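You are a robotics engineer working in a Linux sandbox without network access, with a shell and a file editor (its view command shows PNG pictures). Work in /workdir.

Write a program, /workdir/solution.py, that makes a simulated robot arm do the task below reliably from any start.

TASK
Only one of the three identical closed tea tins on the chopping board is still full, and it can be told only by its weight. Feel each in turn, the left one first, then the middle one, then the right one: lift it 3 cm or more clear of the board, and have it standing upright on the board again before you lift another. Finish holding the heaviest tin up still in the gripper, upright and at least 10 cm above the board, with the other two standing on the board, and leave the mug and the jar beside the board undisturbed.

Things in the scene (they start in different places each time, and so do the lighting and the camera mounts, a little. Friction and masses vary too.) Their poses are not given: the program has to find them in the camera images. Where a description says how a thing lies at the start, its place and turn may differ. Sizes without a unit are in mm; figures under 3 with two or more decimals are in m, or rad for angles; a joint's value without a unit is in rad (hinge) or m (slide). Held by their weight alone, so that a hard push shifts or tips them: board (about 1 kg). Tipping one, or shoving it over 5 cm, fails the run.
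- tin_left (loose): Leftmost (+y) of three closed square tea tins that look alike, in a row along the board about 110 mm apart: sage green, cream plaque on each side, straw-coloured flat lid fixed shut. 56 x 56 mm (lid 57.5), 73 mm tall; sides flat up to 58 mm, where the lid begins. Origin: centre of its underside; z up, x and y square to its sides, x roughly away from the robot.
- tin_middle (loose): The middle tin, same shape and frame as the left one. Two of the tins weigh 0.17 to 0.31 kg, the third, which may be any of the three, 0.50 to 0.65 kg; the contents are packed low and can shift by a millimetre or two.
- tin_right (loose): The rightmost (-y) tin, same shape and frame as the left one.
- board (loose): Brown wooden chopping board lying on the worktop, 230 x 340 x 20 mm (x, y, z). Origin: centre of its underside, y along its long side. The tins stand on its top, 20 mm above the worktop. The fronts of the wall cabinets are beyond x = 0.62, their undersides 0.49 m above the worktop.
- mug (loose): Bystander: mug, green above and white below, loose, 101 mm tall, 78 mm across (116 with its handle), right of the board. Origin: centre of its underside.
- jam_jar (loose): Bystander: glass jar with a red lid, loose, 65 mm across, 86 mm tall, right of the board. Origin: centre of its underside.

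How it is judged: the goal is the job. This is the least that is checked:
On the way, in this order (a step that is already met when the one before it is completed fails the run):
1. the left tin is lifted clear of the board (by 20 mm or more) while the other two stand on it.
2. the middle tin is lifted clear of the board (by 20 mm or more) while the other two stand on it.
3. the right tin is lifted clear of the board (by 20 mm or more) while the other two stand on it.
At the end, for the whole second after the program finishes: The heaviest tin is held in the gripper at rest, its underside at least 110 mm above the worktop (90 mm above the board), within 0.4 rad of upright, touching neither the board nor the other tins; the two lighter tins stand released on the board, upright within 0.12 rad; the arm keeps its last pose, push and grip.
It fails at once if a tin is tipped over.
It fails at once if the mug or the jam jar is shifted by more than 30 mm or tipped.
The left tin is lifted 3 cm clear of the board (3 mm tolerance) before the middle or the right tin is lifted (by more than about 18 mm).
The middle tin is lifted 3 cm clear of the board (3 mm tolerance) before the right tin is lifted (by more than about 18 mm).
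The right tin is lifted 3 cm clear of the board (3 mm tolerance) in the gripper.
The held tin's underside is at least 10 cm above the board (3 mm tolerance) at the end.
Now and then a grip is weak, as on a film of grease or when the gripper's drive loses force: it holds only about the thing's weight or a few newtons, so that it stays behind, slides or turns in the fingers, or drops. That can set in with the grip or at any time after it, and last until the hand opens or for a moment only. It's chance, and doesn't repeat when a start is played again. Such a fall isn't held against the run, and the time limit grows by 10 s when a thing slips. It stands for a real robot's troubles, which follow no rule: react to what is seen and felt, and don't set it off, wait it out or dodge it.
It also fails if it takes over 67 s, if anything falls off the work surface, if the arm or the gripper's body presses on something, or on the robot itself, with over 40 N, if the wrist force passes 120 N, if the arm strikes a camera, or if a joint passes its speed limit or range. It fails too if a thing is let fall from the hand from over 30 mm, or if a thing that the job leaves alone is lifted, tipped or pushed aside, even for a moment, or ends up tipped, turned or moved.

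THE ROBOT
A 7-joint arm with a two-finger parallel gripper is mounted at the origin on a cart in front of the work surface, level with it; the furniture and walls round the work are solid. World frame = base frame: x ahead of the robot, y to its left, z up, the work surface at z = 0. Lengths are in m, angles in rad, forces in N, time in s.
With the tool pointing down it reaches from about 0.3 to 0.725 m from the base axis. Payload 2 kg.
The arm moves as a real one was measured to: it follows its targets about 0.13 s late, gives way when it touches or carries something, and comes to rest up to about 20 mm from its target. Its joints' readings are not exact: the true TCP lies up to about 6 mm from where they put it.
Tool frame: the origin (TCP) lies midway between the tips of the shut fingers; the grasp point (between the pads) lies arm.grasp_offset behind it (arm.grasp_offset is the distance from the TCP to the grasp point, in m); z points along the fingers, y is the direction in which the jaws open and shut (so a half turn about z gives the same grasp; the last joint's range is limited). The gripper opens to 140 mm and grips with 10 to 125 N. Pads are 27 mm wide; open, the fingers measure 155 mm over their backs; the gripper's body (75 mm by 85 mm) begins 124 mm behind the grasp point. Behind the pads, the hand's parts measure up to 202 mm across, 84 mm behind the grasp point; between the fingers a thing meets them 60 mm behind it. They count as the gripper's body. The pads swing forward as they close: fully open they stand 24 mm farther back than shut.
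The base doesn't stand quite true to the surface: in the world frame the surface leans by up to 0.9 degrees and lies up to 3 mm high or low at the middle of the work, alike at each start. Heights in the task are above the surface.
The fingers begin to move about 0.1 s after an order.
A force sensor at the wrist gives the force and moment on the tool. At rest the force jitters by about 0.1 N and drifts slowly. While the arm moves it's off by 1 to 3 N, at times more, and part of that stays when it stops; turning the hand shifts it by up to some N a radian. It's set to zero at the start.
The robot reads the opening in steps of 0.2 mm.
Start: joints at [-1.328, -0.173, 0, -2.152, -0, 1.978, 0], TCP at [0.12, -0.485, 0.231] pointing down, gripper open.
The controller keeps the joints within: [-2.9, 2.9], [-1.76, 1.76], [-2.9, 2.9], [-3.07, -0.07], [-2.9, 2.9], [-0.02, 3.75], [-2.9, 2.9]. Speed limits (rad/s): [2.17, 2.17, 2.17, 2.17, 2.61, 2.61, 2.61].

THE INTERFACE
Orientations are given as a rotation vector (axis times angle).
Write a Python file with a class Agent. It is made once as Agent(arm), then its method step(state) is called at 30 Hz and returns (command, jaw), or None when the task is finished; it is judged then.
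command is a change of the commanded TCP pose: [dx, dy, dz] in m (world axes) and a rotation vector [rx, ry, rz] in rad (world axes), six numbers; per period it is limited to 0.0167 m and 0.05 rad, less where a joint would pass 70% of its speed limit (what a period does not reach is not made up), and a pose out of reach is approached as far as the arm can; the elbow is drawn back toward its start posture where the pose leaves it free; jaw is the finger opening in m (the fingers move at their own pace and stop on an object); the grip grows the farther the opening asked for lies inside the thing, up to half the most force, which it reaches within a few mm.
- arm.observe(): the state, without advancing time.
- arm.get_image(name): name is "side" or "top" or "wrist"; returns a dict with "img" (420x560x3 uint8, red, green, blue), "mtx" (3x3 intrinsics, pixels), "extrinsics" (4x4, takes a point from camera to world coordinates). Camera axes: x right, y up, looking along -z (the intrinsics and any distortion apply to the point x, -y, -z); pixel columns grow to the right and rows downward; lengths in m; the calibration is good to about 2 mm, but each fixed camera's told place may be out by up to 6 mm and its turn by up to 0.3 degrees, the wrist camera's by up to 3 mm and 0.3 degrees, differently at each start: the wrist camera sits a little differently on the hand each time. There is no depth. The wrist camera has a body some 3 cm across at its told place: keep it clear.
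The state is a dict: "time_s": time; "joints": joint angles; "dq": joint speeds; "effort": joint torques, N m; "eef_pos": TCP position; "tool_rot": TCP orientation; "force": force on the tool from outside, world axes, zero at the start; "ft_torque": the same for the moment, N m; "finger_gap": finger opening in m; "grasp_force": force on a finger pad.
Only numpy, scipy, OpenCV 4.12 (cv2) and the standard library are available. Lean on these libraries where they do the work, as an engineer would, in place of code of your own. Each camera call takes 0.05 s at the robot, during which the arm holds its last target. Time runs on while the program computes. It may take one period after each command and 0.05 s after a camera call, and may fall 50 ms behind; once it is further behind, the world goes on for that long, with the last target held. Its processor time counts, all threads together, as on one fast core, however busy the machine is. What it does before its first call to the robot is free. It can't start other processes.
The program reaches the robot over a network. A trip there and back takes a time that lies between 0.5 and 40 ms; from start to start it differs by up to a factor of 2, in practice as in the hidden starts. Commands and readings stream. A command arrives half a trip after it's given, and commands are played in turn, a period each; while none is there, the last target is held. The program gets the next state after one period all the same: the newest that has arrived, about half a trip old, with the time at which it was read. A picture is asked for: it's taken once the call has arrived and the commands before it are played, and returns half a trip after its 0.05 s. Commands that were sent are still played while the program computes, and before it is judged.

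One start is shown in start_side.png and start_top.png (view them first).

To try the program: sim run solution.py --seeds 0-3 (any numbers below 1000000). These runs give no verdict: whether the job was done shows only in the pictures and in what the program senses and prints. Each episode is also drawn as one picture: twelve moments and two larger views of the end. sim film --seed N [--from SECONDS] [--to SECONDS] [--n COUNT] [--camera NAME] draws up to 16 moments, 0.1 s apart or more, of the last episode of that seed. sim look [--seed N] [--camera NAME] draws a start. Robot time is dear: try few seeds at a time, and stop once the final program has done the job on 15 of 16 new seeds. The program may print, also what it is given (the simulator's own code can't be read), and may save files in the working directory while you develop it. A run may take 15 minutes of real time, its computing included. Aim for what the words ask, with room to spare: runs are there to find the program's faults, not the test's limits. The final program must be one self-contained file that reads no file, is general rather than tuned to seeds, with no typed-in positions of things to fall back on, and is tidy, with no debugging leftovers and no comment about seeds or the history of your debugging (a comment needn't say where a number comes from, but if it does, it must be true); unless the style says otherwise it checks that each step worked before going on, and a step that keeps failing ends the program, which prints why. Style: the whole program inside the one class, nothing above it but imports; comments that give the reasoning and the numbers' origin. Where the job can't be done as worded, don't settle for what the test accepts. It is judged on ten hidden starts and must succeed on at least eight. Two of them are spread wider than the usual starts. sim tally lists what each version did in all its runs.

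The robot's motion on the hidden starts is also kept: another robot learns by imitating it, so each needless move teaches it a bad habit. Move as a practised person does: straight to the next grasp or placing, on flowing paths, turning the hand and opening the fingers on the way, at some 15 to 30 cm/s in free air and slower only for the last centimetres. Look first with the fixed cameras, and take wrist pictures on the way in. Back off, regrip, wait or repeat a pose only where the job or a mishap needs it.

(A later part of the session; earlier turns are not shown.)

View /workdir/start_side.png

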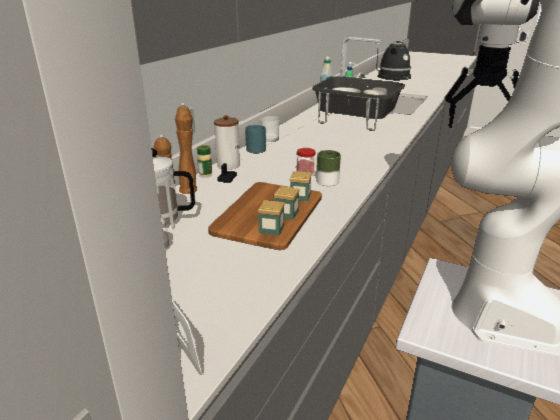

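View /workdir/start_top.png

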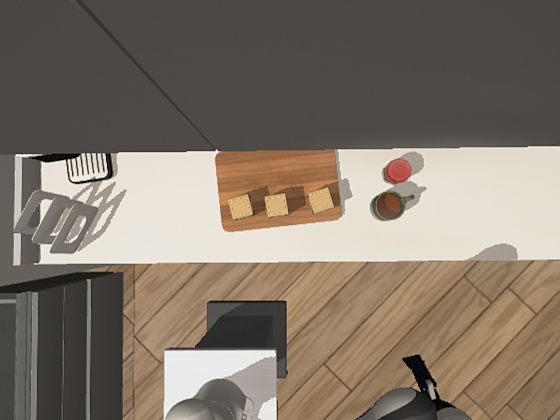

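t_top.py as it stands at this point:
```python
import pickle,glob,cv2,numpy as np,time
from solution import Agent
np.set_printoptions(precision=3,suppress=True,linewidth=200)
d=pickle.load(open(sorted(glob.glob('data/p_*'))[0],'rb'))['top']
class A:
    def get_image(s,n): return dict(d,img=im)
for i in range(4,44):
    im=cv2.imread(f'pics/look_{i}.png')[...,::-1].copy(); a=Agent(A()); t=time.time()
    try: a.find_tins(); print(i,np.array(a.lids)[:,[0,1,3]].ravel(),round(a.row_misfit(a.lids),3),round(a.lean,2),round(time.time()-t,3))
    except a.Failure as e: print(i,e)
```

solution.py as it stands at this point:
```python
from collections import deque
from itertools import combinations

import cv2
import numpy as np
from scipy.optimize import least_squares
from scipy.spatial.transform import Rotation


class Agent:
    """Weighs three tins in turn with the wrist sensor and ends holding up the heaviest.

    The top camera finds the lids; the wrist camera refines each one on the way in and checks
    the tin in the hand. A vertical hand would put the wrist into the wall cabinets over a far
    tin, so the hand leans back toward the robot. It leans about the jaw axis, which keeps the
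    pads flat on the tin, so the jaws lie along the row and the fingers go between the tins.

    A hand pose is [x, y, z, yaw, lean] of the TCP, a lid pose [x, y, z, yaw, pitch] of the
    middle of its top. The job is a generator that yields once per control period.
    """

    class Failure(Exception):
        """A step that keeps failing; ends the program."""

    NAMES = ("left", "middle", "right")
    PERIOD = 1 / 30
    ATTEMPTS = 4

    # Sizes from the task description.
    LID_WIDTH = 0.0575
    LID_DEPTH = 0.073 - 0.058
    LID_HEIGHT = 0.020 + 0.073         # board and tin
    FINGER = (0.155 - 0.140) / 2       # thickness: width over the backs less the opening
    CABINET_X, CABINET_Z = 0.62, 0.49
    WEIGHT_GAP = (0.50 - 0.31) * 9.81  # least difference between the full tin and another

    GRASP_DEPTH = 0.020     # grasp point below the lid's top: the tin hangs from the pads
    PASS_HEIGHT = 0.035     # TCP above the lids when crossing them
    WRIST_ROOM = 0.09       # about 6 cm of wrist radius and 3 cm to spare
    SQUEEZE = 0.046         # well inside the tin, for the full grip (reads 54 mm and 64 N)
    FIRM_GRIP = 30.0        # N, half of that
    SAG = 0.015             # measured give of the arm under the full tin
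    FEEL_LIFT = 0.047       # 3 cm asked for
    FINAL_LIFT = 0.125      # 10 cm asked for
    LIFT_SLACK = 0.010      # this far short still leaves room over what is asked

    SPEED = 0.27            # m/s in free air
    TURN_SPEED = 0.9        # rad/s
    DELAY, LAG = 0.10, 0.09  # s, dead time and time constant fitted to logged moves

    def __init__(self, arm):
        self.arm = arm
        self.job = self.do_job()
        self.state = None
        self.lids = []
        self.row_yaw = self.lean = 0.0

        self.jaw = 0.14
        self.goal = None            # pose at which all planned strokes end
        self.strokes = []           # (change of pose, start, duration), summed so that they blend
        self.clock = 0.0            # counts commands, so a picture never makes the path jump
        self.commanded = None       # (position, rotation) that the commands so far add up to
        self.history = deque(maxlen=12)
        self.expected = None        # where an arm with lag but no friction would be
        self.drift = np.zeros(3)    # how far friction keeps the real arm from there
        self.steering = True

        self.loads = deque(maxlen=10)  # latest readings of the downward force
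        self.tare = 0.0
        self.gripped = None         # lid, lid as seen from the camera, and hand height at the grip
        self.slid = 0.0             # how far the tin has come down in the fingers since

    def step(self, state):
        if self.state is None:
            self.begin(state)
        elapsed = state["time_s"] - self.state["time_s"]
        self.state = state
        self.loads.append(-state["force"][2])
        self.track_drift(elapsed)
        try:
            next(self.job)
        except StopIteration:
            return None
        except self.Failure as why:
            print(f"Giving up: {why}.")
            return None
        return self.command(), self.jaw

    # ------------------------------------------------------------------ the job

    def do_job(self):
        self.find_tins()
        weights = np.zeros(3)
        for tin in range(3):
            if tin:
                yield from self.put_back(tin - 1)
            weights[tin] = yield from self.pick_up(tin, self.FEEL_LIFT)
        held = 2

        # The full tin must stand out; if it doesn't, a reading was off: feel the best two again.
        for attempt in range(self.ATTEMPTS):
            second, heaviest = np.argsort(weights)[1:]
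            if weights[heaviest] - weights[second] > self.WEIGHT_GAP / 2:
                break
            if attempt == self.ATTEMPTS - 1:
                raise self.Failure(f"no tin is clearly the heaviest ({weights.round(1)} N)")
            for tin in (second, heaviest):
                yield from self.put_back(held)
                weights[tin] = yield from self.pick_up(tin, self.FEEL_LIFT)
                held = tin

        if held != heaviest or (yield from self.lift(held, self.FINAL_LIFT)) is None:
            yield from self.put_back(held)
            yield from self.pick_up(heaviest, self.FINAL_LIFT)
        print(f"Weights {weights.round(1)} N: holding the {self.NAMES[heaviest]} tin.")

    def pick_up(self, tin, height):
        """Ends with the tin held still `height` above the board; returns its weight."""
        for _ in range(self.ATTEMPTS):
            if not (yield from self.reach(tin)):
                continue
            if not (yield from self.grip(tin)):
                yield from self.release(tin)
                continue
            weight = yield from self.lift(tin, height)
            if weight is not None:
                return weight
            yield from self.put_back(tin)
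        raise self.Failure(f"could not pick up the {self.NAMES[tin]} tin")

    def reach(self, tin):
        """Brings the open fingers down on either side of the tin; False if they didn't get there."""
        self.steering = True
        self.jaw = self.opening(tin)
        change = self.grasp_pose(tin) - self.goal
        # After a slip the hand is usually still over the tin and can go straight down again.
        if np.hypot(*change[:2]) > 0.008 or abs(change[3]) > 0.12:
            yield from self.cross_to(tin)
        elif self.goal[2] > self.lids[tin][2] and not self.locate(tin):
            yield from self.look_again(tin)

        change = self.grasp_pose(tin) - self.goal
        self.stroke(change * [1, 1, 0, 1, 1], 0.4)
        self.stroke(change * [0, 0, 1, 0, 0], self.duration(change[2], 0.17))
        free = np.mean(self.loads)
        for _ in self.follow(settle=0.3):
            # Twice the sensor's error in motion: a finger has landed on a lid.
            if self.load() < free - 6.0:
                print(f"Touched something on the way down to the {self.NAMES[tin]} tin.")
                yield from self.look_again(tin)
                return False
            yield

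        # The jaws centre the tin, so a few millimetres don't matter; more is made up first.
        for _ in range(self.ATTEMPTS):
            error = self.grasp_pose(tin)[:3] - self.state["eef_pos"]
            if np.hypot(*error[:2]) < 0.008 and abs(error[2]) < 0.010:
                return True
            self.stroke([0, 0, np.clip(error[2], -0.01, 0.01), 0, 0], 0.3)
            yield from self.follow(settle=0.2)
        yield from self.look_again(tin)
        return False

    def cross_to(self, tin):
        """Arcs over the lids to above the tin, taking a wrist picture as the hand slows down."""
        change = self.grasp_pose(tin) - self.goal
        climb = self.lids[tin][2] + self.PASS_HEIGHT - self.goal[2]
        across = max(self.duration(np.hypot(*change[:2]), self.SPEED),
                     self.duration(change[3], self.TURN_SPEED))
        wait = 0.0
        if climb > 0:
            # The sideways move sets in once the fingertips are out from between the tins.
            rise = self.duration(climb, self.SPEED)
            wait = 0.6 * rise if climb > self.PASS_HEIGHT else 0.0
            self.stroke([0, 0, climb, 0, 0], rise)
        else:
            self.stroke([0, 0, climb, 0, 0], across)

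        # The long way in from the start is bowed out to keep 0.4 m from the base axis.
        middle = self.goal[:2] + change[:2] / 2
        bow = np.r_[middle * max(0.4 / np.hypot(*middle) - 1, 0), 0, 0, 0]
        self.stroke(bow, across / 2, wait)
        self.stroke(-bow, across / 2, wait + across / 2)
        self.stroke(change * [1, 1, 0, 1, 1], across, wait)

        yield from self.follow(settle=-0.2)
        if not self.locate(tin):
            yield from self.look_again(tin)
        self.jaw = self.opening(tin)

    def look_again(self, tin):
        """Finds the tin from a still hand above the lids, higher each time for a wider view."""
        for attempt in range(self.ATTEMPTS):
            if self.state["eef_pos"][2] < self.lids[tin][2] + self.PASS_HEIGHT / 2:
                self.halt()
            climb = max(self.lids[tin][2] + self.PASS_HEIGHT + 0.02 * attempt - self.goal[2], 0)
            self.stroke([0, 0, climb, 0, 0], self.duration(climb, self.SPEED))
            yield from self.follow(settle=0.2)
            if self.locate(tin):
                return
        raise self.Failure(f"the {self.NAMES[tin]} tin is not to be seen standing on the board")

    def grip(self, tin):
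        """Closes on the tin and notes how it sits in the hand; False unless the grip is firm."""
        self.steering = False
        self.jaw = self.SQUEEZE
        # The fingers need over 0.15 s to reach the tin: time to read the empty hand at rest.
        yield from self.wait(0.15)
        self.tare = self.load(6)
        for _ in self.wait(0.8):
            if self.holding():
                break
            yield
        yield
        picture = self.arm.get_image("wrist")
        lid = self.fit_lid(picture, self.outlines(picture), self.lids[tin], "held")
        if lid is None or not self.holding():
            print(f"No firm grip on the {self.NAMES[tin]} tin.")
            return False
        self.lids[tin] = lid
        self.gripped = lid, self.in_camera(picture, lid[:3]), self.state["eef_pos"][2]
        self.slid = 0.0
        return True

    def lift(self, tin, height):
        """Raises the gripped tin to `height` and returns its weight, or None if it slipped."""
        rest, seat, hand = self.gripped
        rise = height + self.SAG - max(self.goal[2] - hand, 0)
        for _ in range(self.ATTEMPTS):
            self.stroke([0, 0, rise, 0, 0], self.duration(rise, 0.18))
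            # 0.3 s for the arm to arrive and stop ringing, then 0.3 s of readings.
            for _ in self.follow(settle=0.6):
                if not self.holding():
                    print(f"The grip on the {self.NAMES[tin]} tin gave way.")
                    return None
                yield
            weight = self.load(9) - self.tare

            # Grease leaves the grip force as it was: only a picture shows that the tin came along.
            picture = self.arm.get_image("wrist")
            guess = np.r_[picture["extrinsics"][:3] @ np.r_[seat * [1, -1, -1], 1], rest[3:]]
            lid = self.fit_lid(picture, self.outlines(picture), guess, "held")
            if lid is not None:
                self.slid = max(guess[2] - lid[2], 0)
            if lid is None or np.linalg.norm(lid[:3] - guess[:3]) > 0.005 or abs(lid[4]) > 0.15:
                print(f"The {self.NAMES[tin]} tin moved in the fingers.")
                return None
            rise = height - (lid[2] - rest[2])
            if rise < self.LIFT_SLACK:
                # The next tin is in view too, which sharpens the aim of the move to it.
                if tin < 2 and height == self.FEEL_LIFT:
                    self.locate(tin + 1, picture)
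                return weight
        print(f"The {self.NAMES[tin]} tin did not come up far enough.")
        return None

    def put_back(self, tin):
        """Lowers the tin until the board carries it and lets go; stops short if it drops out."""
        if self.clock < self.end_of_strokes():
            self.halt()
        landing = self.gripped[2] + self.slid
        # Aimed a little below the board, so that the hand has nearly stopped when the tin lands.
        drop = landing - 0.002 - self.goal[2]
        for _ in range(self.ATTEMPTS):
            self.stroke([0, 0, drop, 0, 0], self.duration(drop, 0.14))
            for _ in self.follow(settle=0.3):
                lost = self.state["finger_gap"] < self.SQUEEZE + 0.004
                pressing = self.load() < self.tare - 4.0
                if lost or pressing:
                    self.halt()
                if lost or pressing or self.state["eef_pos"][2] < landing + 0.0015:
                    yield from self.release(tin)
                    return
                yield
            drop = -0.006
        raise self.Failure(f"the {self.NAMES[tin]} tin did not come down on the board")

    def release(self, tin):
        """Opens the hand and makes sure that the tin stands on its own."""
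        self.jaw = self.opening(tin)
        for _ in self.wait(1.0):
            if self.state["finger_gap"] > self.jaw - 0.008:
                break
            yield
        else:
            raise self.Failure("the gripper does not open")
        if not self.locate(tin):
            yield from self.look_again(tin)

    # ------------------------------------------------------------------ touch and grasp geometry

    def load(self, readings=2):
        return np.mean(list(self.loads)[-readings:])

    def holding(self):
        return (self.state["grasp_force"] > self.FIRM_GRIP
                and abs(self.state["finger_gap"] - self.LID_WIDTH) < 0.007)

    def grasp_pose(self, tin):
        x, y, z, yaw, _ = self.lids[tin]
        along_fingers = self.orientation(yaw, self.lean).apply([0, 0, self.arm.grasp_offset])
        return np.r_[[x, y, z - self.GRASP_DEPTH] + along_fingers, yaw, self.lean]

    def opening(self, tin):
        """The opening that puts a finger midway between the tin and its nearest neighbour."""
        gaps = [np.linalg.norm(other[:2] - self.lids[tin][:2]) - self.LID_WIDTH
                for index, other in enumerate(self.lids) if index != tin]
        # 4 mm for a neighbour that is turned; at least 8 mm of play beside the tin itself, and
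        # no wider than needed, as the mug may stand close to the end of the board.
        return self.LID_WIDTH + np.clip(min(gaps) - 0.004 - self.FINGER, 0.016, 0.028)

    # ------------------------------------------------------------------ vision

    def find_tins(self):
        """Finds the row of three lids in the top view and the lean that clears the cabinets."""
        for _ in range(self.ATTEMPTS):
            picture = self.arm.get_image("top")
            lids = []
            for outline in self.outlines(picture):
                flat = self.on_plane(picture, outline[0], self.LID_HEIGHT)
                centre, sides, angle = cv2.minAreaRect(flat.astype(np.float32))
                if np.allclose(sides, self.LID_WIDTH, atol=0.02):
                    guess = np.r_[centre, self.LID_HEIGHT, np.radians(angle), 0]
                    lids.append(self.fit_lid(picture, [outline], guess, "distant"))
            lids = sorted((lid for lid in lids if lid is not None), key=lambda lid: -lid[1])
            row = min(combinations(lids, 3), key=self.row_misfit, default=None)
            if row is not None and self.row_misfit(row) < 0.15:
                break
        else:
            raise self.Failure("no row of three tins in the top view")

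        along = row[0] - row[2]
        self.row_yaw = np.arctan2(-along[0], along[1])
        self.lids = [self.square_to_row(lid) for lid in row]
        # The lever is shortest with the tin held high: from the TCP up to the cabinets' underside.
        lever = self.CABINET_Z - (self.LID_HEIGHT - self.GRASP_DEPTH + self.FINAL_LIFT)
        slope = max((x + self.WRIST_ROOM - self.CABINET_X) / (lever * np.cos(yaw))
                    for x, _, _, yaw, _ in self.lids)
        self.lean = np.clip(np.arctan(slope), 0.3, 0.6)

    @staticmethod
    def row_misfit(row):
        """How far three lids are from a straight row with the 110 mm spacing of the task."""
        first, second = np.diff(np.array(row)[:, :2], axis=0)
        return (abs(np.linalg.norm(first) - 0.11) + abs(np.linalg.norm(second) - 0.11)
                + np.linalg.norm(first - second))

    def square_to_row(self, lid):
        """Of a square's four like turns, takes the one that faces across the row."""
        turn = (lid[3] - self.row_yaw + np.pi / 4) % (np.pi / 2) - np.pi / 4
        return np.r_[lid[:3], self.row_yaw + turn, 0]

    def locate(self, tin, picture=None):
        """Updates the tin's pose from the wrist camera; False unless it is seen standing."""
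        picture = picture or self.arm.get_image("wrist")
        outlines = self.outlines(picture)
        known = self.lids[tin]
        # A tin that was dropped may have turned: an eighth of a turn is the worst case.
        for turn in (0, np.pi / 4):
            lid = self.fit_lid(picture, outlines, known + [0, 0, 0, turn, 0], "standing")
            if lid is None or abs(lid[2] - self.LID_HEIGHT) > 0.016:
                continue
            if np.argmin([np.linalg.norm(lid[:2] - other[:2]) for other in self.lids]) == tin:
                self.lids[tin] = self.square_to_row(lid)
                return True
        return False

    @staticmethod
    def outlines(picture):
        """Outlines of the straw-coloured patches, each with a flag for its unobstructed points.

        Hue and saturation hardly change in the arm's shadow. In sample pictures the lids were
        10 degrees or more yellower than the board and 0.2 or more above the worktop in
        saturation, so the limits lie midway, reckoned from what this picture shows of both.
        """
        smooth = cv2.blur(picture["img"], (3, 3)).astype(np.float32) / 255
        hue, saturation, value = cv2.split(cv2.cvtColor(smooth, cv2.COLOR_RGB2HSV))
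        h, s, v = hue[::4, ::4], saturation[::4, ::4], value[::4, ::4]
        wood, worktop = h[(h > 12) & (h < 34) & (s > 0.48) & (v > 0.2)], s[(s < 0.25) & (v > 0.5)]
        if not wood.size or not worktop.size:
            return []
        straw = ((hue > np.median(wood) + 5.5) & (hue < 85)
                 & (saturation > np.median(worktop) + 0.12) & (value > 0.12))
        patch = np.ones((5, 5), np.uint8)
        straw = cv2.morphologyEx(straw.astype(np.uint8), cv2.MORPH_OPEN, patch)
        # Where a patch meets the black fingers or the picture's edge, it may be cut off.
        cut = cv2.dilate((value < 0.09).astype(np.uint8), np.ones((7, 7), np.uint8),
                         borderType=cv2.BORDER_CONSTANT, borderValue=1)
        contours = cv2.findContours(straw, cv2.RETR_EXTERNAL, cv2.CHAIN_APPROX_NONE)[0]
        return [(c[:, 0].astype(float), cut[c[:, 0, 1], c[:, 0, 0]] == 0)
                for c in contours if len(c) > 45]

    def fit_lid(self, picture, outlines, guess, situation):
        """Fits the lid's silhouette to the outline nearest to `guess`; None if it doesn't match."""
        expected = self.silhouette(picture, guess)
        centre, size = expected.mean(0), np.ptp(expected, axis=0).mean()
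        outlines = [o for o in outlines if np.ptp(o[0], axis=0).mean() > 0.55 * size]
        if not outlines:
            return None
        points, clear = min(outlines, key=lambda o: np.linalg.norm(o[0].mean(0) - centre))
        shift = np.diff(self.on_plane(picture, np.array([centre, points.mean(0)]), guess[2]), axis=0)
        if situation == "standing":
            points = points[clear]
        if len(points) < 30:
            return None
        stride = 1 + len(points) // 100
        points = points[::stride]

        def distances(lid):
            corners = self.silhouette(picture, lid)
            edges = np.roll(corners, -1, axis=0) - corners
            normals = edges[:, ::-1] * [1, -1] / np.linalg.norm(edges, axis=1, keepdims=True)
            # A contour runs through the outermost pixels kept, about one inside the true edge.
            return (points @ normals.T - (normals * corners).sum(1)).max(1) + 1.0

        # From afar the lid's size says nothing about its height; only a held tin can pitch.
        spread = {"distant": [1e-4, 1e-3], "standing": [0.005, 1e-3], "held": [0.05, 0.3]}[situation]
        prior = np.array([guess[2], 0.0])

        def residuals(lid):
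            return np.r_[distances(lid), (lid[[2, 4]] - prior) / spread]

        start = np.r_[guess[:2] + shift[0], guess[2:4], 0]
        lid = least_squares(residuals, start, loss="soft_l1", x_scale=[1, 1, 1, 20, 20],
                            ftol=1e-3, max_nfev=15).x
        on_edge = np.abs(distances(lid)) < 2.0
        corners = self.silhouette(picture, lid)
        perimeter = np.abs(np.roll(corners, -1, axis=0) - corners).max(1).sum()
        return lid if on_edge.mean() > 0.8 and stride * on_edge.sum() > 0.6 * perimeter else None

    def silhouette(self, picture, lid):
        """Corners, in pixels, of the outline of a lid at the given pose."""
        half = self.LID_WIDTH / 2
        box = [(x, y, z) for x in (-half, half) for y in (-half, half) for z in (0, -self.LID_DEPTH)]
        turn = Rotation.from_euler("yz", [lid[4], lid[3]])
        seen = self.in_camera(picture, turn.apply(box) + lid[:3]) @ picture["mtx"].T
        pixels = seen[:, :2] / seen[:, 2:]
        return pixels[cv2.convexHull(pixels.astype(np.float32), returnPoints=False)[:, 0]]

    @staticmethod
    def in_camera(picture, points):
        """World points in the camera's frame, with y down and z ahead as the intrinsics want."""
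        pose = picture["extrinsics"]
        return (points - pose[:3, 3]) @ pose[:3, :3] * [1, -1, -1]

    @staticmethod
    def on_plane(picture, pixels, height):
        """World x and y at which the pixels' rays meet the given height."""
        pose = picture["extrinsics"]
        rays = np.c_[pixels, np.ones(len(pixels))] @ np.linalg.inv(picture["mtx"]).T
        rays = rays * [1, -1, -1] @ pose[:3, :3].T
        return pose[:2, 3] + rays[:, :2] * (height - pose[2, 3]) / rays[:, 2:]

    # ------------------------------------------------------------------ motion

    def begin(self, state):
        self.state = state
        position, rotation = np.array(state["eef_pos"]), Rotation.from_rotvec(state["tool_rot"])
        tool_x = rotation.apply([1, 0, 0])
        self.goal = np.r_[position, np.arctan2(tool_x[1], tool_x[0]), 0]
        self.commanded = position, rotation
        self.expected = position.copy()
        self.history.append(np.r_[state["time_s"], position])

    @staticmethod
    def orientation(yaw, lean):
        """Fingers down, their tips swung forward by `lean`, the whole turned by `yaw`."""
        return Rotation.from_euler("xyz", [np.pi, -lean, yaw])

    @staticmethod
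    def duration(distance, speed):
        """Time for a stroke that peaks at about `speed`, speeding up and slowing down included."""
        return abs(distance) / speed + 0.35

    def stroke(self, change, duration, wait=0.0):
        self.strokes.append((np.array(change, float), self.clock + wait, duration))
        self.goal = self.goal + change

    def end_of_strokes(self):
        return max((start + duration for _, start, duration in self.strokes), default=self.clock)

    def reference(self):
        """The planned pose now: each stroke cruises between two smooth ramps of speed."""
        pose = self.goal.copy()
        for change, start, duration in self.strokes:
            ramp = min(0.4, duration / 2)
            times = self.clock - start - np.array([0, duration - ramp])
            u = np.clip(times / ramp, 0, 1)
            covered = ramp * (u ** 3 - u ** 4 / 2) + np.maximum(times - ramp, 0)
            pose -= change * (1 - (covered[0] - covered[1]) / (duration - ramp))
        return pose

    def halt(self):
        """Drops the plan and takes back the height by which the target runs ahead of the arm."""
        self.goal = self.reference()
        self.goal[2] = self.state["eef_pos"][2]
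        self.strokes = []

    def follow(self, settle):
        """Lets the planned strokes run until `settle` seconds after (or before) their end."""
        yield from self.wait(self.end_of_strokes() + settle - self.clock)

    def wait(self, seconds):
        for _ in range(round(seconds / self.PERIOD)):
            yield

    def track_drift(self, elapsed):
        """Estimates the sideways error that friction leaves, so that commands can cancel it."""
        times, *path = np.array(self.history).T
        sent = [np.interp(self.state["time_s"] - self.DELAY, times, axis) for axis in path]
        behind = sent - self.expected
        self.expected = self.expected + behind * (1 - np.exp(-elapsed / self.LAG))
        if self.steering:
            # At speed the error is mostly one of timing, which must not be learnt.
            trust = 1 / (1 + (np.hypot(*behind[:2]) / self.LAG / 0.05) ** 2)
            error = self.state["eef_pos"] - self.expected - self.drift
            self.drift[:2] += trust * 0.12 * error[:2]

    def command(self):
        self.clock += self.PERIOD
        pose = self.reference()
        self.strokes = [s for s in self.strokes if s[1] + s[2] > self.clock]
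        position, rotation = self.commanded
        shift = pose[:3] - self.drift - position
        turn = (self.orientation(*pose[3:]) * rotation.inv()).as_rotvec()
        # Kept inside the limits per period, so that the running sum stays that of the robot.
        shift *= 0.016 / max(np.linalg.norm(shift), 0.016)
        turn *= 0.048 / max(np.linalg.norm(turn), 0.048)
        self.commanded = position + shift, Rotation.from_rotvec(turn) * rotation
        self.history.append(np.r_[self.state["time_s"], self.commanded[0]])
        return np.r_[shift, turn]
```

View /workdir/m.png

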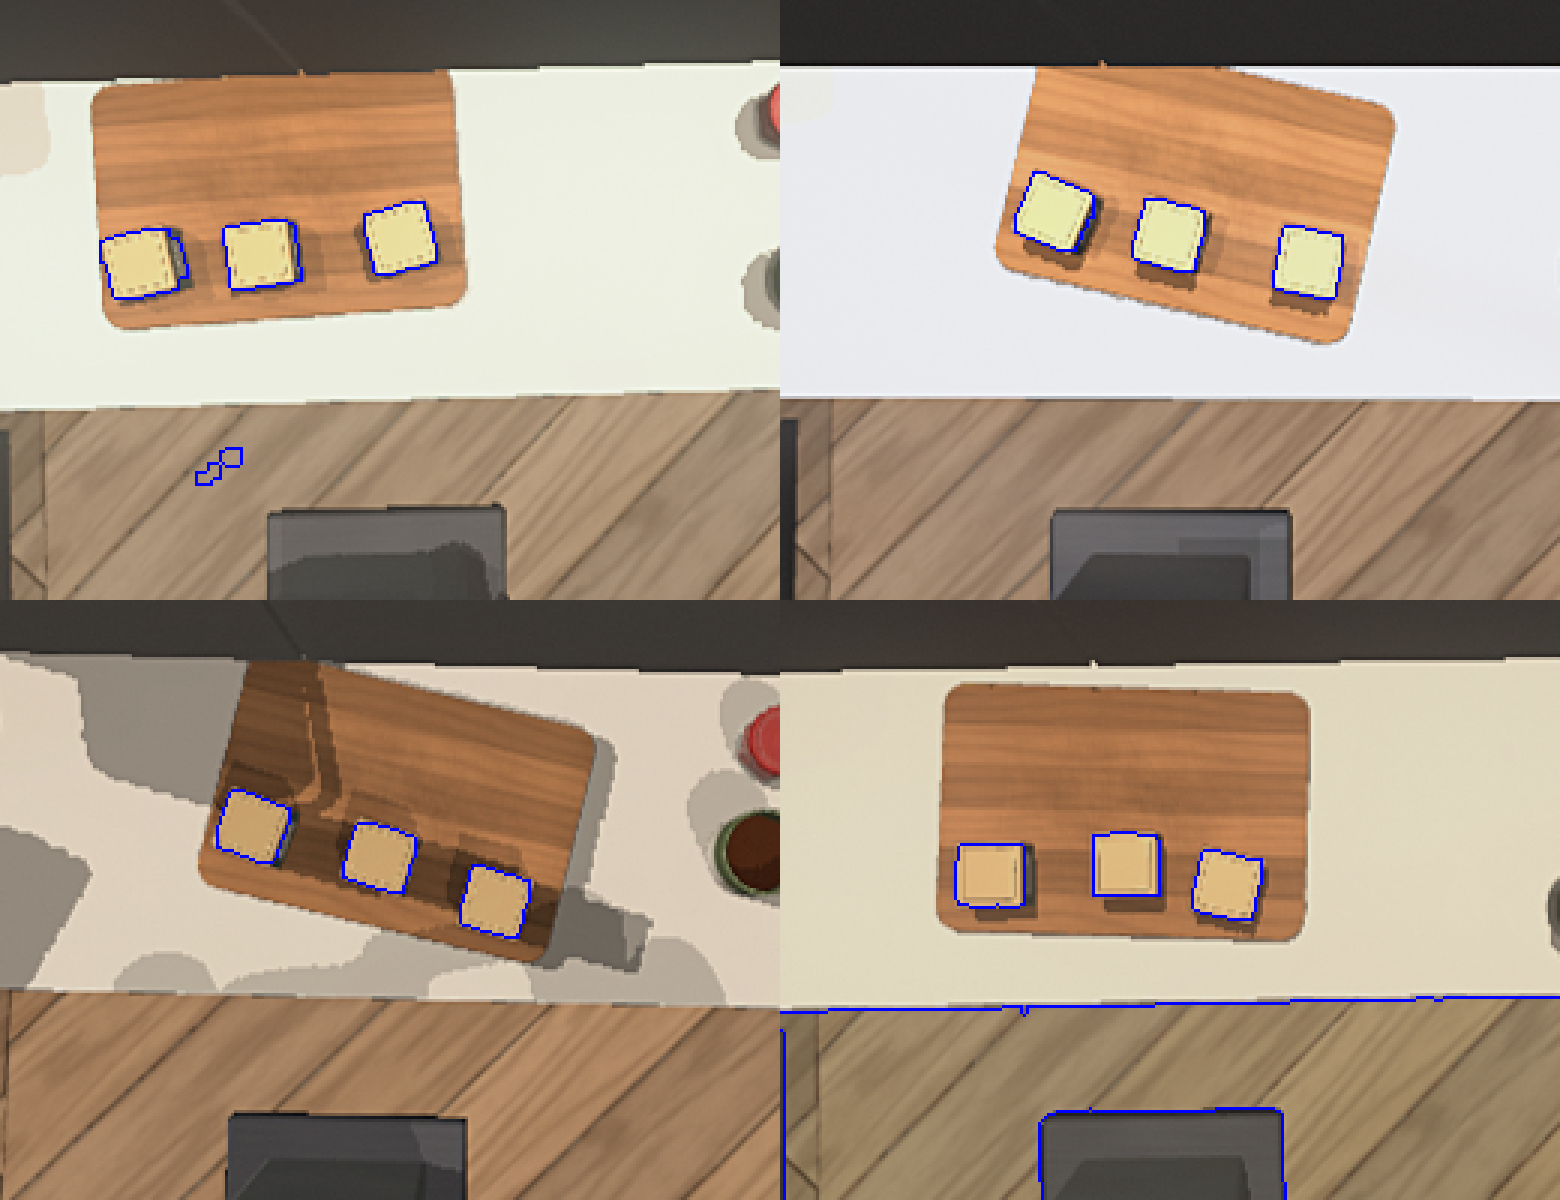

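```bash
cd /workdir; python3 - <<'E'
s=open('/workdir/solution.py').read()
s=s.replace("self.LID_WIDTH, atol=0.02)","self.LID_WIDTH + 0.01, atol=0.025)")
s=s.replace('''        return lid if on_edge.mean() > 0.8 and stride * on_edge.sum() > 0.6 * perimeter else None
''','''        # From afar the plaque on a tin's side can run into the lid's outline.
        share = 0.5 if situation == "distant" else 0.8
        return lid if on_edge.mean() > share and stride * on_edge.sum() > 0.6 * perimeter else None
''')
open('/workdir/solution.py','w').write(s)
E
python3 t_top.py | grep -E "^34|no row"
cat > rep.py <<'E'
import pickle,sys,numpy as np,itertools
from solution import Agent
from scipy.spatial.transform import Rotation as Rot
np.set_printoptions(precision=1,suppress=True,linewidth=220)
def load(k): return pickle.load(open(f'data/r_{k}.pkl','rb'))
def rep(k,v):
    log,ims,fits=load(k); print('==',k,'T %.1f'%log[-1]['time_s'],'fits failed',[(f[0],f[2]) for f in fits if f[3] is None],'maxcpu %.3f'%max(f[4] for f in fits),'maxdt %.2f'%np.diff([l['time_s'] for l in log]).max())
    for (tag,tin),g in itertools.groupby(log,key=lambda l:(l['tag'],l['tin'])):
        g=list(g);s=''
        if tag in('reach','cross_to'):
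            E=[]
            for l in g:
                lid=g[-1]['lids'][tin];R=Rot.from_rotvec(l['tool_rot']);e=(l['eef_pos']-R.apply([0,0,.0188])-lid[:3]);E.append(np.r_[Rot.from_euler('z',-lid[3]).apply(e),l['eef_pos'][2]-lid[2]]*1000)
            E=np.array(E)
            if tag=='reach':
                low=E[E[:,3]<5]
                if len(low): s='entry %s maxlat %.1f end %s'%(low[0,:2],abs(low[:,1]).max(),E[-1,:3])
            if tag=='cross_to' and g[0]['eef_pos'][2]<.1:
                low=E[E[:,3]<2]; s='exit dev %s'%(low[-1,:2]-low[0,:2])
        if tag=='lift': s='w %.2f rise %.0f'%(-np.mean([l['force'][2] for l in g[-9:]])-g[-1]['tare'],1000*(g[-1]['eef_pos'][2]-g[0]['eef_pos'][2]))
        if tag=='grip': s='tare %.2f'%g[-1]['tare']
        if tag=='release': s='load before %.1f after %.1f'%(-g[0]['force'][2]-g[0]['tare'],-g[-1]['force'][2]-g[0]['tare'])
        if v or s: print('  %5.2f %-10s %s'%(g[0]['time_s'],tag,tin),s)
    if v:
        for i,g,sit,r,c in fits: print('   pic',i,'%.1f'%ims[i]['t'],sit,None if r is None else (r*[1e3,1e3,1e3,57.3,57.3],(r-g)*[1e3,1e3,1e3,57.3,57.3]))
if __name__=='__main__':
    for k in sys.argv[1:]:
        if k!='-v': rep(k,'-v' in sys.argv)
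E
cat > go.sh <<'E'
cat solution.py wrap.txt $EXTRA > dev.py; sim run dev.py --seeds $1 > out.txt; cat out.txt; python3 rep.py $2 $(grep -oP 'log \K\d+' out.txt)
E
bash go.sh 0-1 -v
```

```text
34 [ 0.517  0.128  0.192  0.523  0.023  0.132  0.535 -0.098  0.212] 0.034 0.3 0.016
seed 0: ran (21.84 s)
  peaks (forces smoothed over 0.04 s; joint_speed as a share of its limit): {'wrist_N': 19.0, 'joint_speed': 0.4}
  printed:
    Weights [2.  5.2 2.7] N: holding the middle tin.
    log 9962772052
seed 1: ran (6.9 s)
  peaks (forces smoothed over 0.04 s; joint_speed as a share of its limit): {'wrist_N': 1.83, 'joint_speed': 0.27}
  printed:
    Giving up: the left tin is not to be seen standing on the board.
    log 9937756296
seed 0 drawn, picture: /workdir/pics/film_6_0.png
seed 1 drawn, picture: /workdir/pics/film_6_1.png
2 run
== 9962772052 T 20.5 fits failed [] maxcpu 0.020 maxdt 0.10
   0.00 cross_to   0 
   2.73 reach      0 entry [-1.5 -3.3] maxlat 3.3 end [ -1.5   1.4 -26.1]
   3.86 grip       0 tare 1.45
   4.16 lift       0 w 1.99 rise 55
   5.48 put_back   0 
   6.31 release    0 load before 2.9 after -0.3
   6.54 cross_to   1 exit dev [6. 0.]
   7.53 reach      1 entry [-5.4  1.2] maxlat 1.5 end [ -5.2  -1.2 -25. ]
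   8.66 grip       1 tare 1.53
   8.96 lift       1 w 5.28 rise 47
  10.32 put_back   1 
  11.09 release    1 load before -38.9 after 0.1
  11.32 cross_to   2 exit dev [11.5 -2.7]
  12.38 reach      2 entry [-3.3  0.4] maxlat 2.7 end [ -4.2   0.1 -24.7]
  13.51 grip       2 tare 1.53
  13.81 lift       2 w 2.81 rise 53
  15.17 put_back   2 
  16.00 release    2 load before -39.9 after -0.2
  16.23 cross_to   1 exit dev [ 5.7 -1.1]
  17.30 reach      1 entry [-2.9 -1.1] maxlat 2.5 end [ -1.4  -2.1 -26.2]
  18.43 grip       1 tare 0.92
  18.73 lift       1 w 5.95 rise 124
  20.48 end        None 
   pic 0 0.0 distant (array([ 504.3, -220.4,   93. ,   61.5,   -0. ]), array([ 0.2,  0.3,  0. ,  1.1, -0. ]))
   pic 0 0.0 distant (array([545.8, -99.9,  93. ,  58.1,   0. ]), array([-0. ,  0.4,  0. ,  1.5,  0. ]))
   pic 0 0.0 distant (array([593.3,  -0.6,  93. ,  74.1,   0. ]), array([0.6, 1.2, 0. , 1. , 0. ]))
   pic 1 2.7 standing (array([594.9,   0.1,  94. , -16.3,   0. ]), array([ 1.6,  0.7,  1. , -0.4,  0. ]))
   pic 2 4.2 held (array([598.4,   1.8,  94.5, -15. ,   1.3]), array([3.5, 1.7, 0.5, 1.3, 1.3]))
   pic 3 5.5 held (array([604.8,   1. , 149.2, -15.7,  -0.6]), array([ 0. ,  0. ,  0.2, -0.7, -1.9]))
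   pic 3 5.5 standing (array([ 549.6, -101.1,   91.6,  -33.5,    0. ]), array([ 3.8, -1.2, -1.4, -1.6,  0. ]))
   pic 4 6.5 standing (array([599.9,   2. ,  93.1, -14.5,   0. ]), array([ 1.5,  0.2, -1.4,  0.6, -1.3]))
   pic 5 7.5 standing (array([ 549.3, -100.9,   91.3,  -33.4,    0. ]), array([-0.3,  0.2, -0.3,  0.1,  0. ]))
   pic 6 9.0 held (array([ 552.2, -100.2,   92.4,  -32.6,    1.5]), array([2.9, 0.7, 1.2, 0.8, 1.5]))
   pic 7 10.3 held (array([ 555. , -108.8,  136.6,  -33.2,    1.3]), array([-0.5,  0.2, -2.2, -0.6, -0.2]))
   pic 7 10.3 standing (array([ 508.1, -225.5,   91.5,  -29.6,   -0. ]), array([ 3.8, -5.1, -1.5, -1.1, -0. ]))
   pic 8 11.3 standing (array([ 552.5, -101.3,   91. ,  -32.8,    0. ]), array([ 0.4, -1.1, -1.4, -0.2, -1.5]))
   pic 9 12.4 standing (array([ 506.8, -221.7,   93.7,  -29.7,    0. ]), array([-1.3,  3.7,  2.1, -0.1,  0. ]))
   pic 10 13.8 held (array([ 511.4, -221.4,   92.4,  -29.4,    1.1]), array([ 4.6,  0.4, -1.2,  0.4,  1.1]))
   pic 11 15.2 held (array([ 516.6, -223.7,  145.8,  -29.9,    0.1]), array([ 0.1, -0.1,  0.2, -0.6, -1. ]))
   pic 12 16.2 standing (array([ 513.4, -221.3,   90.7,  -29.7,    0. ]), array([ 2. ,  0.1, -1.7, -0.3, -1.1]))
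   pic 13 17.3 standing (array([ 549.2, -100.3,   93.4,  -32. ,    0. ]), array([-3.3,  1.1,  2.4,  0.8,  0. ]))
   pic 14 18.7 held (array([ 552.6, -100.1,   92.8,  -31.3,    1.5]), array([ 3.3,  0.2, -0.6,  0.7,  1.5]))
   pic 15 20.5 held (array([ 554.2, -103.9,  217.2,  -32.1,   -0.3]), array([-0.1,  0. ,  0.1, -0.8, -1.8]))
== 9937756296 T 5.5 fits failed [(1, 'standing'), (1, 'standing'), (2, 'standing'), (2, 'standing'), (3, 'standing'), (3, 'standing'), (4, 'standing'), (4, 'standing'), (5, 'standing'), (5, 'standing')] maxcpu 0.020 maxdt 0.10
   0.00 cross_to   0 
   2.83 look_again 0 
   5.53 end        None 
   pic 0 0.0 distant (array([484. , 111.1,  93. ,  19. ,   0. ]), array([ 0.1,  1.4,  0. , -1. ,  0. ]))
   pic 0 0.0 distant (array([534.1,   3.6,  93. ,  21.9,   0. ]), array([ 0.3,  0.5,  0. , -1.2,  0. ]))
   pic 0 0.0 distant (array([565.1, -83.5,  93. ,  20. ,   0. ]), array([ 0.7,  0.1,  0. , -1. ,  0. ]))
   pic 1 2.8 standing None
   pic 1 2.8 standing None
   pic 2 3.5 standing None
   pic 2 3.5 standing None
   pic 3 4.2 standing None
   pic 3 4.2 standing None
   pic 4 4.8 standing None
   pic 4 4.8 standing None
   pic 5 5.5 standing None
   pic 5 5.5 standing None
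```

```bash
cd /workdir; cat > show.py <<'E'
import sys,cv2,numpy as np
from rep import *
o=[]
for a in sys.argv[1:]:
    k,i=a.split(':');log,ims,fits=load(k);p=ims[int(i)];im=p['img'][...,::-1].copy();A=Agent(None)
    for pts,c in A.outlines(p): im[pts[:,1].astype(int),pts[:,0].astype(int)]=(255,0,0)
    for f in fits:
        if f[0]==int(i): cv2.polylines(im,[A.silhouette(p,f[1] if f[3] is None else f[3]).round().astype(np.int32)],True,(0,0,255) if f[3] is None else (0,255,0))
    o.append(im)
while len(o)%2:o.append(o[0]*0)
cv2.imwrite('m.png',cv2.resize(np.vstack([np.hstack(o[i:i+2]) for i in range(0,len(o),2)]),None,fx=1.5,fy=1.5))
E
python3 show.py 9937756296:1 9937756296:3; cat > tr.py <<'E'
from rep import *
log,ims,fits=load(sys.argv[1])
for l in log:
    if float(sys.argv[2])<l['time_s']<float(sys.argv[3]): print('%.2f'%l['time_s'],l['tag'],l['ref'][:3]*1e3,l['eef_pos']*1e3,l['force'],'%.1f %.0f'%(l['finger_gap']*1e3,l['grasp_force']),l['drift']*1e3)
E
python3 tr.py 9962772052 10.3 12.5;  python3 tr.py 9962772052 17.8 19.2
```

View /workdir/m.png

```text
10.32 put_back [ 553.9 -103.9  114.5] [ 557.5 -113.3   99.1] [-3.5 -0.8 -6.7] 54.4 68 [-5.4  4.3  0. ]
10.43 put_back [ 553.9 -103.9  114.3] [ 557.5 -113.3   99.1] [-3.4 -0.8 -6.7] 54.4 68 [-5.4  4.3  0. ]
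10.46 put_back [ 553.9 -103.9  113.7] [ 557.5 -113.3   99.1] [-3.5 -0.8 -6.7] 54.4 68 [-5.4  4.3  0. ]
10.49 put_back [ 553.9 -103.9  112.6] [ 557.5 -113.3   99.1] [-3.5 -0.9 -6.7] 54.4 68 [-5.4  4.3  0. ]
10.53 put_back [ 553.9 -103.9  110.9] [ 557.5 -113.3   99.1] [-3.5 -0.8 -6.7] 54.4 68 [-5.4  4.3  0. ]
10.56 put_back [ 553.9 -103.9  108.6] [ 557.5 -113.3   99.1] [-3.5 -0.8 -6.6] 54.4 68 [-5.4  4.3  0. ]
10.59 put_back [ 553.9 -103.9  105.6] [ 557.4 -113.2   99. ] [-3.3 -0.8 -6.3] 54.4 68 [-5.4  4.3  0. ]
10.62 put_back [ 553.9 -103.9  102. ] [ 557.2 -113.2   98.8] [-2.9 -1.1 -6.2] 54.4 68 [-5.4  4.3  0. ]
10.66 put_back [ 553.9 -103.9   97.8] [ 556.8 -113.1   98.5] [-2.5 -1.5 -5.8] 54.4 68 [-5.4  4.3  0. ]
10.69 put_back [ 553.9 -103.9   93.2] [ 556.1 -113.    97.8] [-2.2 -1.3 -5.1] 54.4 68 [-5.4  4.3  0. ]
10.72 put_back [ 553.9 -103.9   88.2] [ 555.1 -112.8   96.7] [-2.7 -1.3 -5.3] 54.4 68 [-5.4  4.3  0. ]
10.76 put_back [ 553.9 -103.9   83. ] [ 554.  -112.5   95.2] [-4.4 -1.9 -4.6] 54.4 68 [-5.4  4.3  0. ]
10.79 put_back [ 553.9 -103.9   77.8] [ 553.  -112.    93.1] [-5.3 -2.5 -5. ] 54.4 68 [-5.4  4.3  0. ]
10.82 put_back [ 553.9 -103.9   72.9] [ 552.2 -111.3   90.5] [-3.9 -2.6 -5.8] 54.4 68 [-5.4  4.3  0. ]
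10.86 put_back [ 553.9 -103.9   68.3] [ 551.5 -110.4   87.3] [-4.5 -1.9 -5.8] 54.4 68 [-5.4  4.3  0. ]
10.89 put_back [ 553.9 -103.9   64.3] [ 550.9 -109.3   83.5] [-2.7 -1.8 -5.9] 54.4 68 [-5.4  4.3  0. ]
10.93 put_back [ 553.9 -103.9   60.9] [ 550.4 -108.2   79.1] [-3.  -2.4 -6.6] 54.4 68 [-5.4  4.3  0. ]
10.96 put_back [ 553.9 -103.9   58.1] [ 550.  -107.    74.4] [-2.1 -0.9 -6.9] 54.4 68 [-5.4  4.3  0. ]
10.99 put_back [ 553.9 -103.9   55.9] [ 549.6 -106.    69.4] [-3.8 -1.1 -7. ] 54.4 68 [-5.4  4.3  0. ]
11.03 put_back [ 553.9 -103.9   54.4] [ 549.2 -105.1   64.4] [-3.2 -2.  -6.1] 54.4 68 [-5.4  4.3  0. ]
11.06 put_back [ 553.9 -103.9   53.5] [ 548.8 -104.3   59.4] [-3.   0.1 -6.9] 54.4 68 [-5.4  4.3  0. ]
11.09 release [ 553.9 -103.9   54.7] [ 548.6 -103.7   54.7] [-29.2  -2.8  37.4] 54.4 74 [-5.4  4.3  0. ]
11.12 release [ 553.9 -103.9   54.7] [ 551.7 -104.    54.7] [-1.3 -1.7 -3.7] 54.4 68 [-5.4  4.3  0. ]
11.16 release [ 553.9 -103.9   54.7] [ 553.5 -104.2   54.6] [-3.8 -0.1 -1. ] 54.4 69 [-5.4  4.3  0. ]
11.19 release [ 553.9 -103.9   54.7] [ 554.4 -104.4   54.6] [-5.2  0.   1.7] 54.4 69 [-5.4  4.3  0. ]
11.22 release [ 553.9 -103.9   54.7] [ 554.4 -104.5   54.4] [-4.4 -0.8 -2. ] 58.3 0 [-5.4  4.3  0. ]
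11.26 release [ 553.9 -103.9   54.7] [ 554.3 -104.6   54.1] [-4.3 -1.1 -1.6] 66.3 0 [-5.4  4.3  0. ]
11.29 release [ 553.9 -103.9   54.7] [ 554.3 -104.6   54. ] [-4.3 -1.  -1.7] 74.6 0 [-5.4  4.3  0. ]
11.32 cross_to [ 553.9 -103.9   54.8] [ 554.2 -104.6   53.9] [-4.3 -0.9 -1.6] 82.9 0 [-5.4  4.3  0. ]
11.42 cross_to [ 553.9 -103.9   55.3] [ 554.3 -104.6   53.9] [-4.  -1.1 -1.7] 85.5 0 [-5.3  4.2  0. ]
11.45 cross_to [ 553.9 -103.9   56.7] [ 554.3 -104.6   53.9] [-4.1 -0.8 -1.7] 85.5 0 [-5.3  4.1  0. ]
11.48 cross_to [ 553.9 -103.9   59.2] [ 554.3 -104.6   53.9] [-4.  -0.8 -1.7] 85.5 0 [-5.2  4.   0. ]
11.52 cross_to [ 553.9 -103.9   63. ] [ 554.3 -104.6   53.9] [-4.1 -0.8 -1.6] 85.5 0 [-5.2  4.   0. ]
11.55 cross_to [ 553.9 -103.9   67.9] [ 554.3 -104.6   53.9] [-4.  -0.7 -1.6] 85.5 0 [-5.2  3.9  0. ]
11.58 cross_to [ 553.9 -103.9   74.1] [ 554.4 -104.7   54. ] [-4.4 -0.7 -2. ] 85.5 0 [-5.1  3.9  0. ]
11.62 cross_to [ 553.9 -103.9   81.1] [ 554.8 -104.7   54.3] [-4.7 -1.1 -1.9] 85.5 0 [-5.1  3.8  0. ]
11.65 cross_to [ 553.9 -103.9   88.7] [ 555.6 -104.9   55. ] [-4.  -0.9 -1.6] 85.5 0 [-4.9  3.7  0. ]
11.68 cross_to [ 553.9 -103.9   96.5] [ 556.8 -105.1   56.4] [-4.  -1.7 -1.6] 85.5 0 [-4.6  3.6  0. ]
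11.72 cross_to [ 553.9 -103.9  103.8] [ 558.1 -105.7   58.5] [-3.8 -1.6 -2.5] 85.5 0 [-4.2  3.4  0. ]
11.75 cross_to [ 553.9 -104.   110.4] [ 559.2 -106.7   61.6] [-3.3 -2.  -2.9] 85.5 0 [-3.6  3.1  0. ]
11.78 cross_to [ 553.8 -104.3  116. ] [ 560.2 -108.    65.7] [-3.2 -1.9 -2.8] 85.5 0 [-3.1  2.7  0. ]
11.82 cross_to [ 553.5 -105.4  120.3] [ 561.1 -109.3   70.7] [-4.8 -1.8 -2.3] 85.5 0 [-2.4  2.2  0. ]
11.85 cross_to [ 552.9 -107.2  123.4] [ 561.9 -110.6   76.7] [-4.1 -2.2 -1.7] 85.5 0 [-1.8  1.6  0. ]
11.88 cross_to [ 551.9 -110.2  125.3] [ 562.6 -111.9   83.3] [-3.7 -2.6 -3.5] 85.5 0 [-1.1  0.9  0. ]
11.92 cross_to [ 550.6 -114.2  126.3] [ 563.  -112.9   90.3] [-1.1 -1.3 -0.3] 85.5 0 [-0.4  0.3  0. ]
11.95 cross_to [ 548.8 -119.5  126.5] [ 563.2 -113.9   97.3] [-0.3 -1.9 -1.6] 85.5 0 [ 0.2 -0.2  0. ]
11.98 cross_to [ 546.7 -125.9  126.5] [ 563.1 -114.8  103.8] [-2.1 -1.7 -0.2] 85.5 0 [ 0.6 -0.6  0. ]
12.02 cross_to [ 544.2 -133.3  126.5] [ 562.5 -115.6  109.7] [-3.6 -1.6 -1.7] 85.5 0 [ 0.9 -0.7  0. ]
12.05 cross_to [ 541.5 -141.7  126.5] [ 561.8 -116.7  114.9] [-3.1  0.8 -1.7] 85.5 0 [ 1.1 -0.8  0. ]
12.08 cross_to [ 538.5 -150.8  126.5] [ 560.9 -118.4  119.2] [-2.2  1.3 -0.6] 85.5 0 [ 1.2 -0.8  0. ]
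12.12 cross_to [ 535.4 -160.2  126.5] [ 559.6 -121.2  122.5] [-2.6  0.8  0.6] 85.5 0 [ 1.3 -0.8  0. ]
12.15 cross_to [ 532.2 -169.8  126.5] [ 557.9 -125.2  124.8] [-1.5  1.1 -0.5] 85.5 0 [ 1.3 -0.7  0. ]
12.18 cross_to [ 529.1 -179.2  126.5] [ 555.5 -130.6  126. ] [-2.1  1.4  0.3] 85.5 0 [ 1.4 -0.7  0. ]
12.22 cross_to [ 526.  -188.4  126.5] [ 552.3 -137.5  126.4] [-2.7  0.   0.6] 85.5 0 [ 1.4 -0.7  0. ]
12.25 cross_to [ 523.2 -197.   126.5] [ 548.4 -145.8  126.1] [-3.1  2.9 -1. ] 85.5 0 [ 1.4 -0.7  0. ]
12.28 cross_to [ 520.7 -204.7  126.5] [ 544.1 -155.1  125.4] [-3.4  1.5 -2. ] 85.5 0 [ 1.5 -0.7  0. ]
12.32 cross_to [ 518.5 -211.3  126.5] [ 539.8 -165.1  124.5] [-3.   0.6 -1.9] 85.5 0 [ 1.5 -0.7  0. ]
12.35 cross_to [ 516.7 -216.8  126.5] [ 535.5 -175.6  123.6] [-2.5  0.8 -2.4] 85.5 0 [ 1.5 -0.7  0. ]
12.38 reach [ 515.2 -221.2  126.5] [ 531.5 -186.2  122.9] [-4.5 -0.4 -2.9] 85.5 0 [ 1.5 -0.7  0. ]
12.47 reach [ 514.2 -224.2  126.2] [ 521.3 -212.1  121.6] [-6.2 -2.4 -0.7] 85.5 0 [ 1.5 -0.7  0. ]
17.82 reach [ 554.  -103.2   70.8] [ 549.9 -101.   107.6] [-3.  -0.9  0. ] 85.5 0 [-2.1  2.8  0. ]
17.86 reach [ 554.  -103.2   66.4] [ 550.4 -101.8  102.9] [-3.2  0.1 -0.8] 85.5 0 [-2.3  2.8  0. ]
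17.89 reach [ 554.  -103.2   62.7] [ 550.9 -102.6   97.5] [-2.8  1.2 -0.8] 85.5 0 [-2.5  2.8  0. ]
17.93 reach [ 554.  -103.2   59.9] [ 551.3 -103.2   91.7] [-3.6  0.6 -0.4] 85.5 0 [-2.7  2.8  0. ]
17.96 reach [ 554.  -103.2   57.8] [ 551.5 -103.7   85.7] [-5.1  1.6  0.7] 85.5 0 [-2.8  2.7  0. ]
17.99 reach [ 554.  -103.2   56.5] [ 551.7 -104.    79.6] [-4.9  0.2 -2.3] 85.5 0 [-3.   2.6  0. ]
18.02 reach [ 554.  -103.2   55.7] [ 551.8 -104.3   73.7] [-5.  -1.1 -2.8] 85.5 0 [-3.1  2.5  0. ]
18.06 reach [ 554.  -103.2   55.5] [ 551.8 -104.3   68.1] [-4.2 -0.7 -2.1] 85.5 0 [-3.3  2.4  0. ]
18.09 reach [ 554.  -103.2   55.4] [ 551.7 -104.3   63. ] [-4.6 -1.2 -1.8] 85.5 0 [-3.5  2.3  0. ]
18.12 reach [ 554.  -103.2   55.4] [ 551.4 -104.2   58.6] [-4.1 -1.1 -3.2] 85.5 0 [-3.7  2.2  0. ]
18.16 reach [ 554.  -103.2   55.4] [ 551.1 -104.1   55. ] [-4.3 -1.3 -3.7] 85.5 0 [-3.9  2.1  0. ]
18.19 reach [ 554.  -103.2   55.4] [ 550.9 -103.9   52.2] [-4.8 -2.4 -3.4] 85.5 0 [-4.2  2.1  0. ]
18.23 reach [ 554.  -103.2   55.4] [ 550.7 -103.9   50.3] [-4.5 -2.  -2.7] 85.5 0 [-4.5  2.   0. ]
18.26 reach [ 554.  -103.2   55.4] [ 550.5 -103.9   49.1] [-4.2 -1.2 -2.7] 85.5 0 [-4.8  2.   0. ]
18.29 reach [ 554.  -103.2   55.4] [ 550.5 -103.9   48.5] [-3.5 -1.2 -2.1] 85.5 0 [-5.   1.9  0. ]
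18.32 reach [ 554.  -103.2   55.4] [ 550.5 -104.    48.5] [-4.1 -1.1 -1.1] 85.5 0 [-5.3  1.9  0. ]
18.36 reach [ 554.  -103.2   55.4] [ 550.9 -104.    48.8] [-3.9 -1.3 -1.2] 85.5 0 [-5.5  1.8  0. ]
18.39 reach [ 554.  -103.2   55.4] [ 551.4 -104.    49.1] [-3.7 -0.9 -0.9] 85.5 0 [-5.7  1.7  0. ]
18.43 grip [ 554.  -103.2   55.4] [ 551.9 -104.    49.6] [-4.3 -0.8 -0.8] 85.5 0 [-5.8  1.7  0. ]
18.46 grip [ 554.  -103.2   55.4] [ 552.6 -103.9   50. ] [-3.9 -1.2 -1.1] 85.5 0 [-5.8  1.7  0. ]
18.49 grip [ 554.  -103.2   55.4] [ 553.1 -103.8   50.4] [-3.6 -1.  -1.2] 85.5 0 [-5.8  1.7  0. ]
18.52 grip [ 554.  -103.2   55.4] [ 553.6 -103.7   50.8] [-3.7 -1.1 -1. ] 85.5 0 [-5.8  1.7  0. ]
18.56 grip [ 554.  -103.2   55.4] [ 554.  -103.6   51.1] [-4.1 -0.8 -0.5] 81.4 0 [-5.8  1.7  0. ]
18.59 grip [ 554.  -103.2   55.4] [ 554.4 -103.5   51.3] [-3.9 -0.7 -0.9] 73.5 0 [-5.8  1.7  0. ]
18.62 grip [ 554.  -103.2   55.4] [ 554.6 -103.4   51.5] [-3.8 -0.5 -1.7] 65.3 0 [-5.8  1.7  0. ]
18.66 grip [ 554.  -103.2   55.4] [ 554.7 -103.4   51.6] [-6.6 -5.4  2.5] 56.9 3 [-5.8  1.7  0. ]
18.69 grip [ 554.  -103.2   55.4] [ 555.4 -103.8   52.3] [-2.2 -0.8 -4.4] 54.5 64 [-5.8  1.7  0. ]
18.73 lift [ 554.  -103.2   55.5] [ 555.4 -103.8   52.1] [-6.1 -1.3 -1.1] 54.5 64 [-5.8  1.7  0. ]
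18.82 lift [ 554.  -103.2   55.7] [ 555.3 -103.8   52. ] [-4.3 -0.5 -1.2] 54.5 64 [-5.8  1.7  0. ]
18.85 lift [ 554.  -103.2   56.5] [ 555.3 -103.8   52. ] [-4.2 -0.7 -1.2] 54.5 64 [-5.8  1.7  0. ]
18.88 lift [ 554.  -103.2   57.8] [ 555.3 -103.8   52. ] [-4.2 -0.8 -1. ] 54.5 64 [-5.8  1.7  0. ]
18.92 lift [ 554.  -103.2   59.8] [ 555.3 -103.8   52. ] [-4.3 -0.7 -0.9] 54.5 64 [-5.8  1.7  0. ]
18.95 lift [ 554.  -103.2   62.6] [ 555.3 -103.8   52. ] [-4.5 -0.7 -0.9] 54.5 64 [-5.8  1.7  0. ]
18.98 lift [ 554.  -103.2   66.3] [ 555.4 -103.8   52. ] [-4.6 -0.9 -1.5] 54.5 64 [-5.8  1.7  0. ]
19.02 lift [ 554.  -103.2   70.6] [ 555.4 -103.8   52.1] [-4.7 -1.  -2.5] 54.5 64 [-5.8  1.7  0. ]
19.05 lift [ 554.  -103.2   75.7] [ 555.5 -103.8   52.1] [-4.3 -1.  -4. ] 54.5 64 [-5.8  1.7  0. ]
19.08 lift [ 554.  -103.2   81.4] [ 555.5 -103.8   52.2] [-4.2 -0.7 -5.7] 54.5 64 [-5.8  1.7  0. ]
19.12 lift [ 554.  -103.2   87.6] [ 555.5 -103.8   52.3] [-4.  -0.9 -6.8] 54.5 64 [-5.8  1.7  0. ]
19.15 lift [ 554.  -103.2   94. ] [ 555.2 -103.9   52.5] [-4.2 -1.1 -7.7] 54.5 64 [-5.8  1.7  0. ]
19.18 lift [ 554.  -103.2  100.4] [ 554.9 -104.1   53.1] [-4.9 -0.7 -7.9] 54.5 64 [-5.8  1.7  0. ]
```

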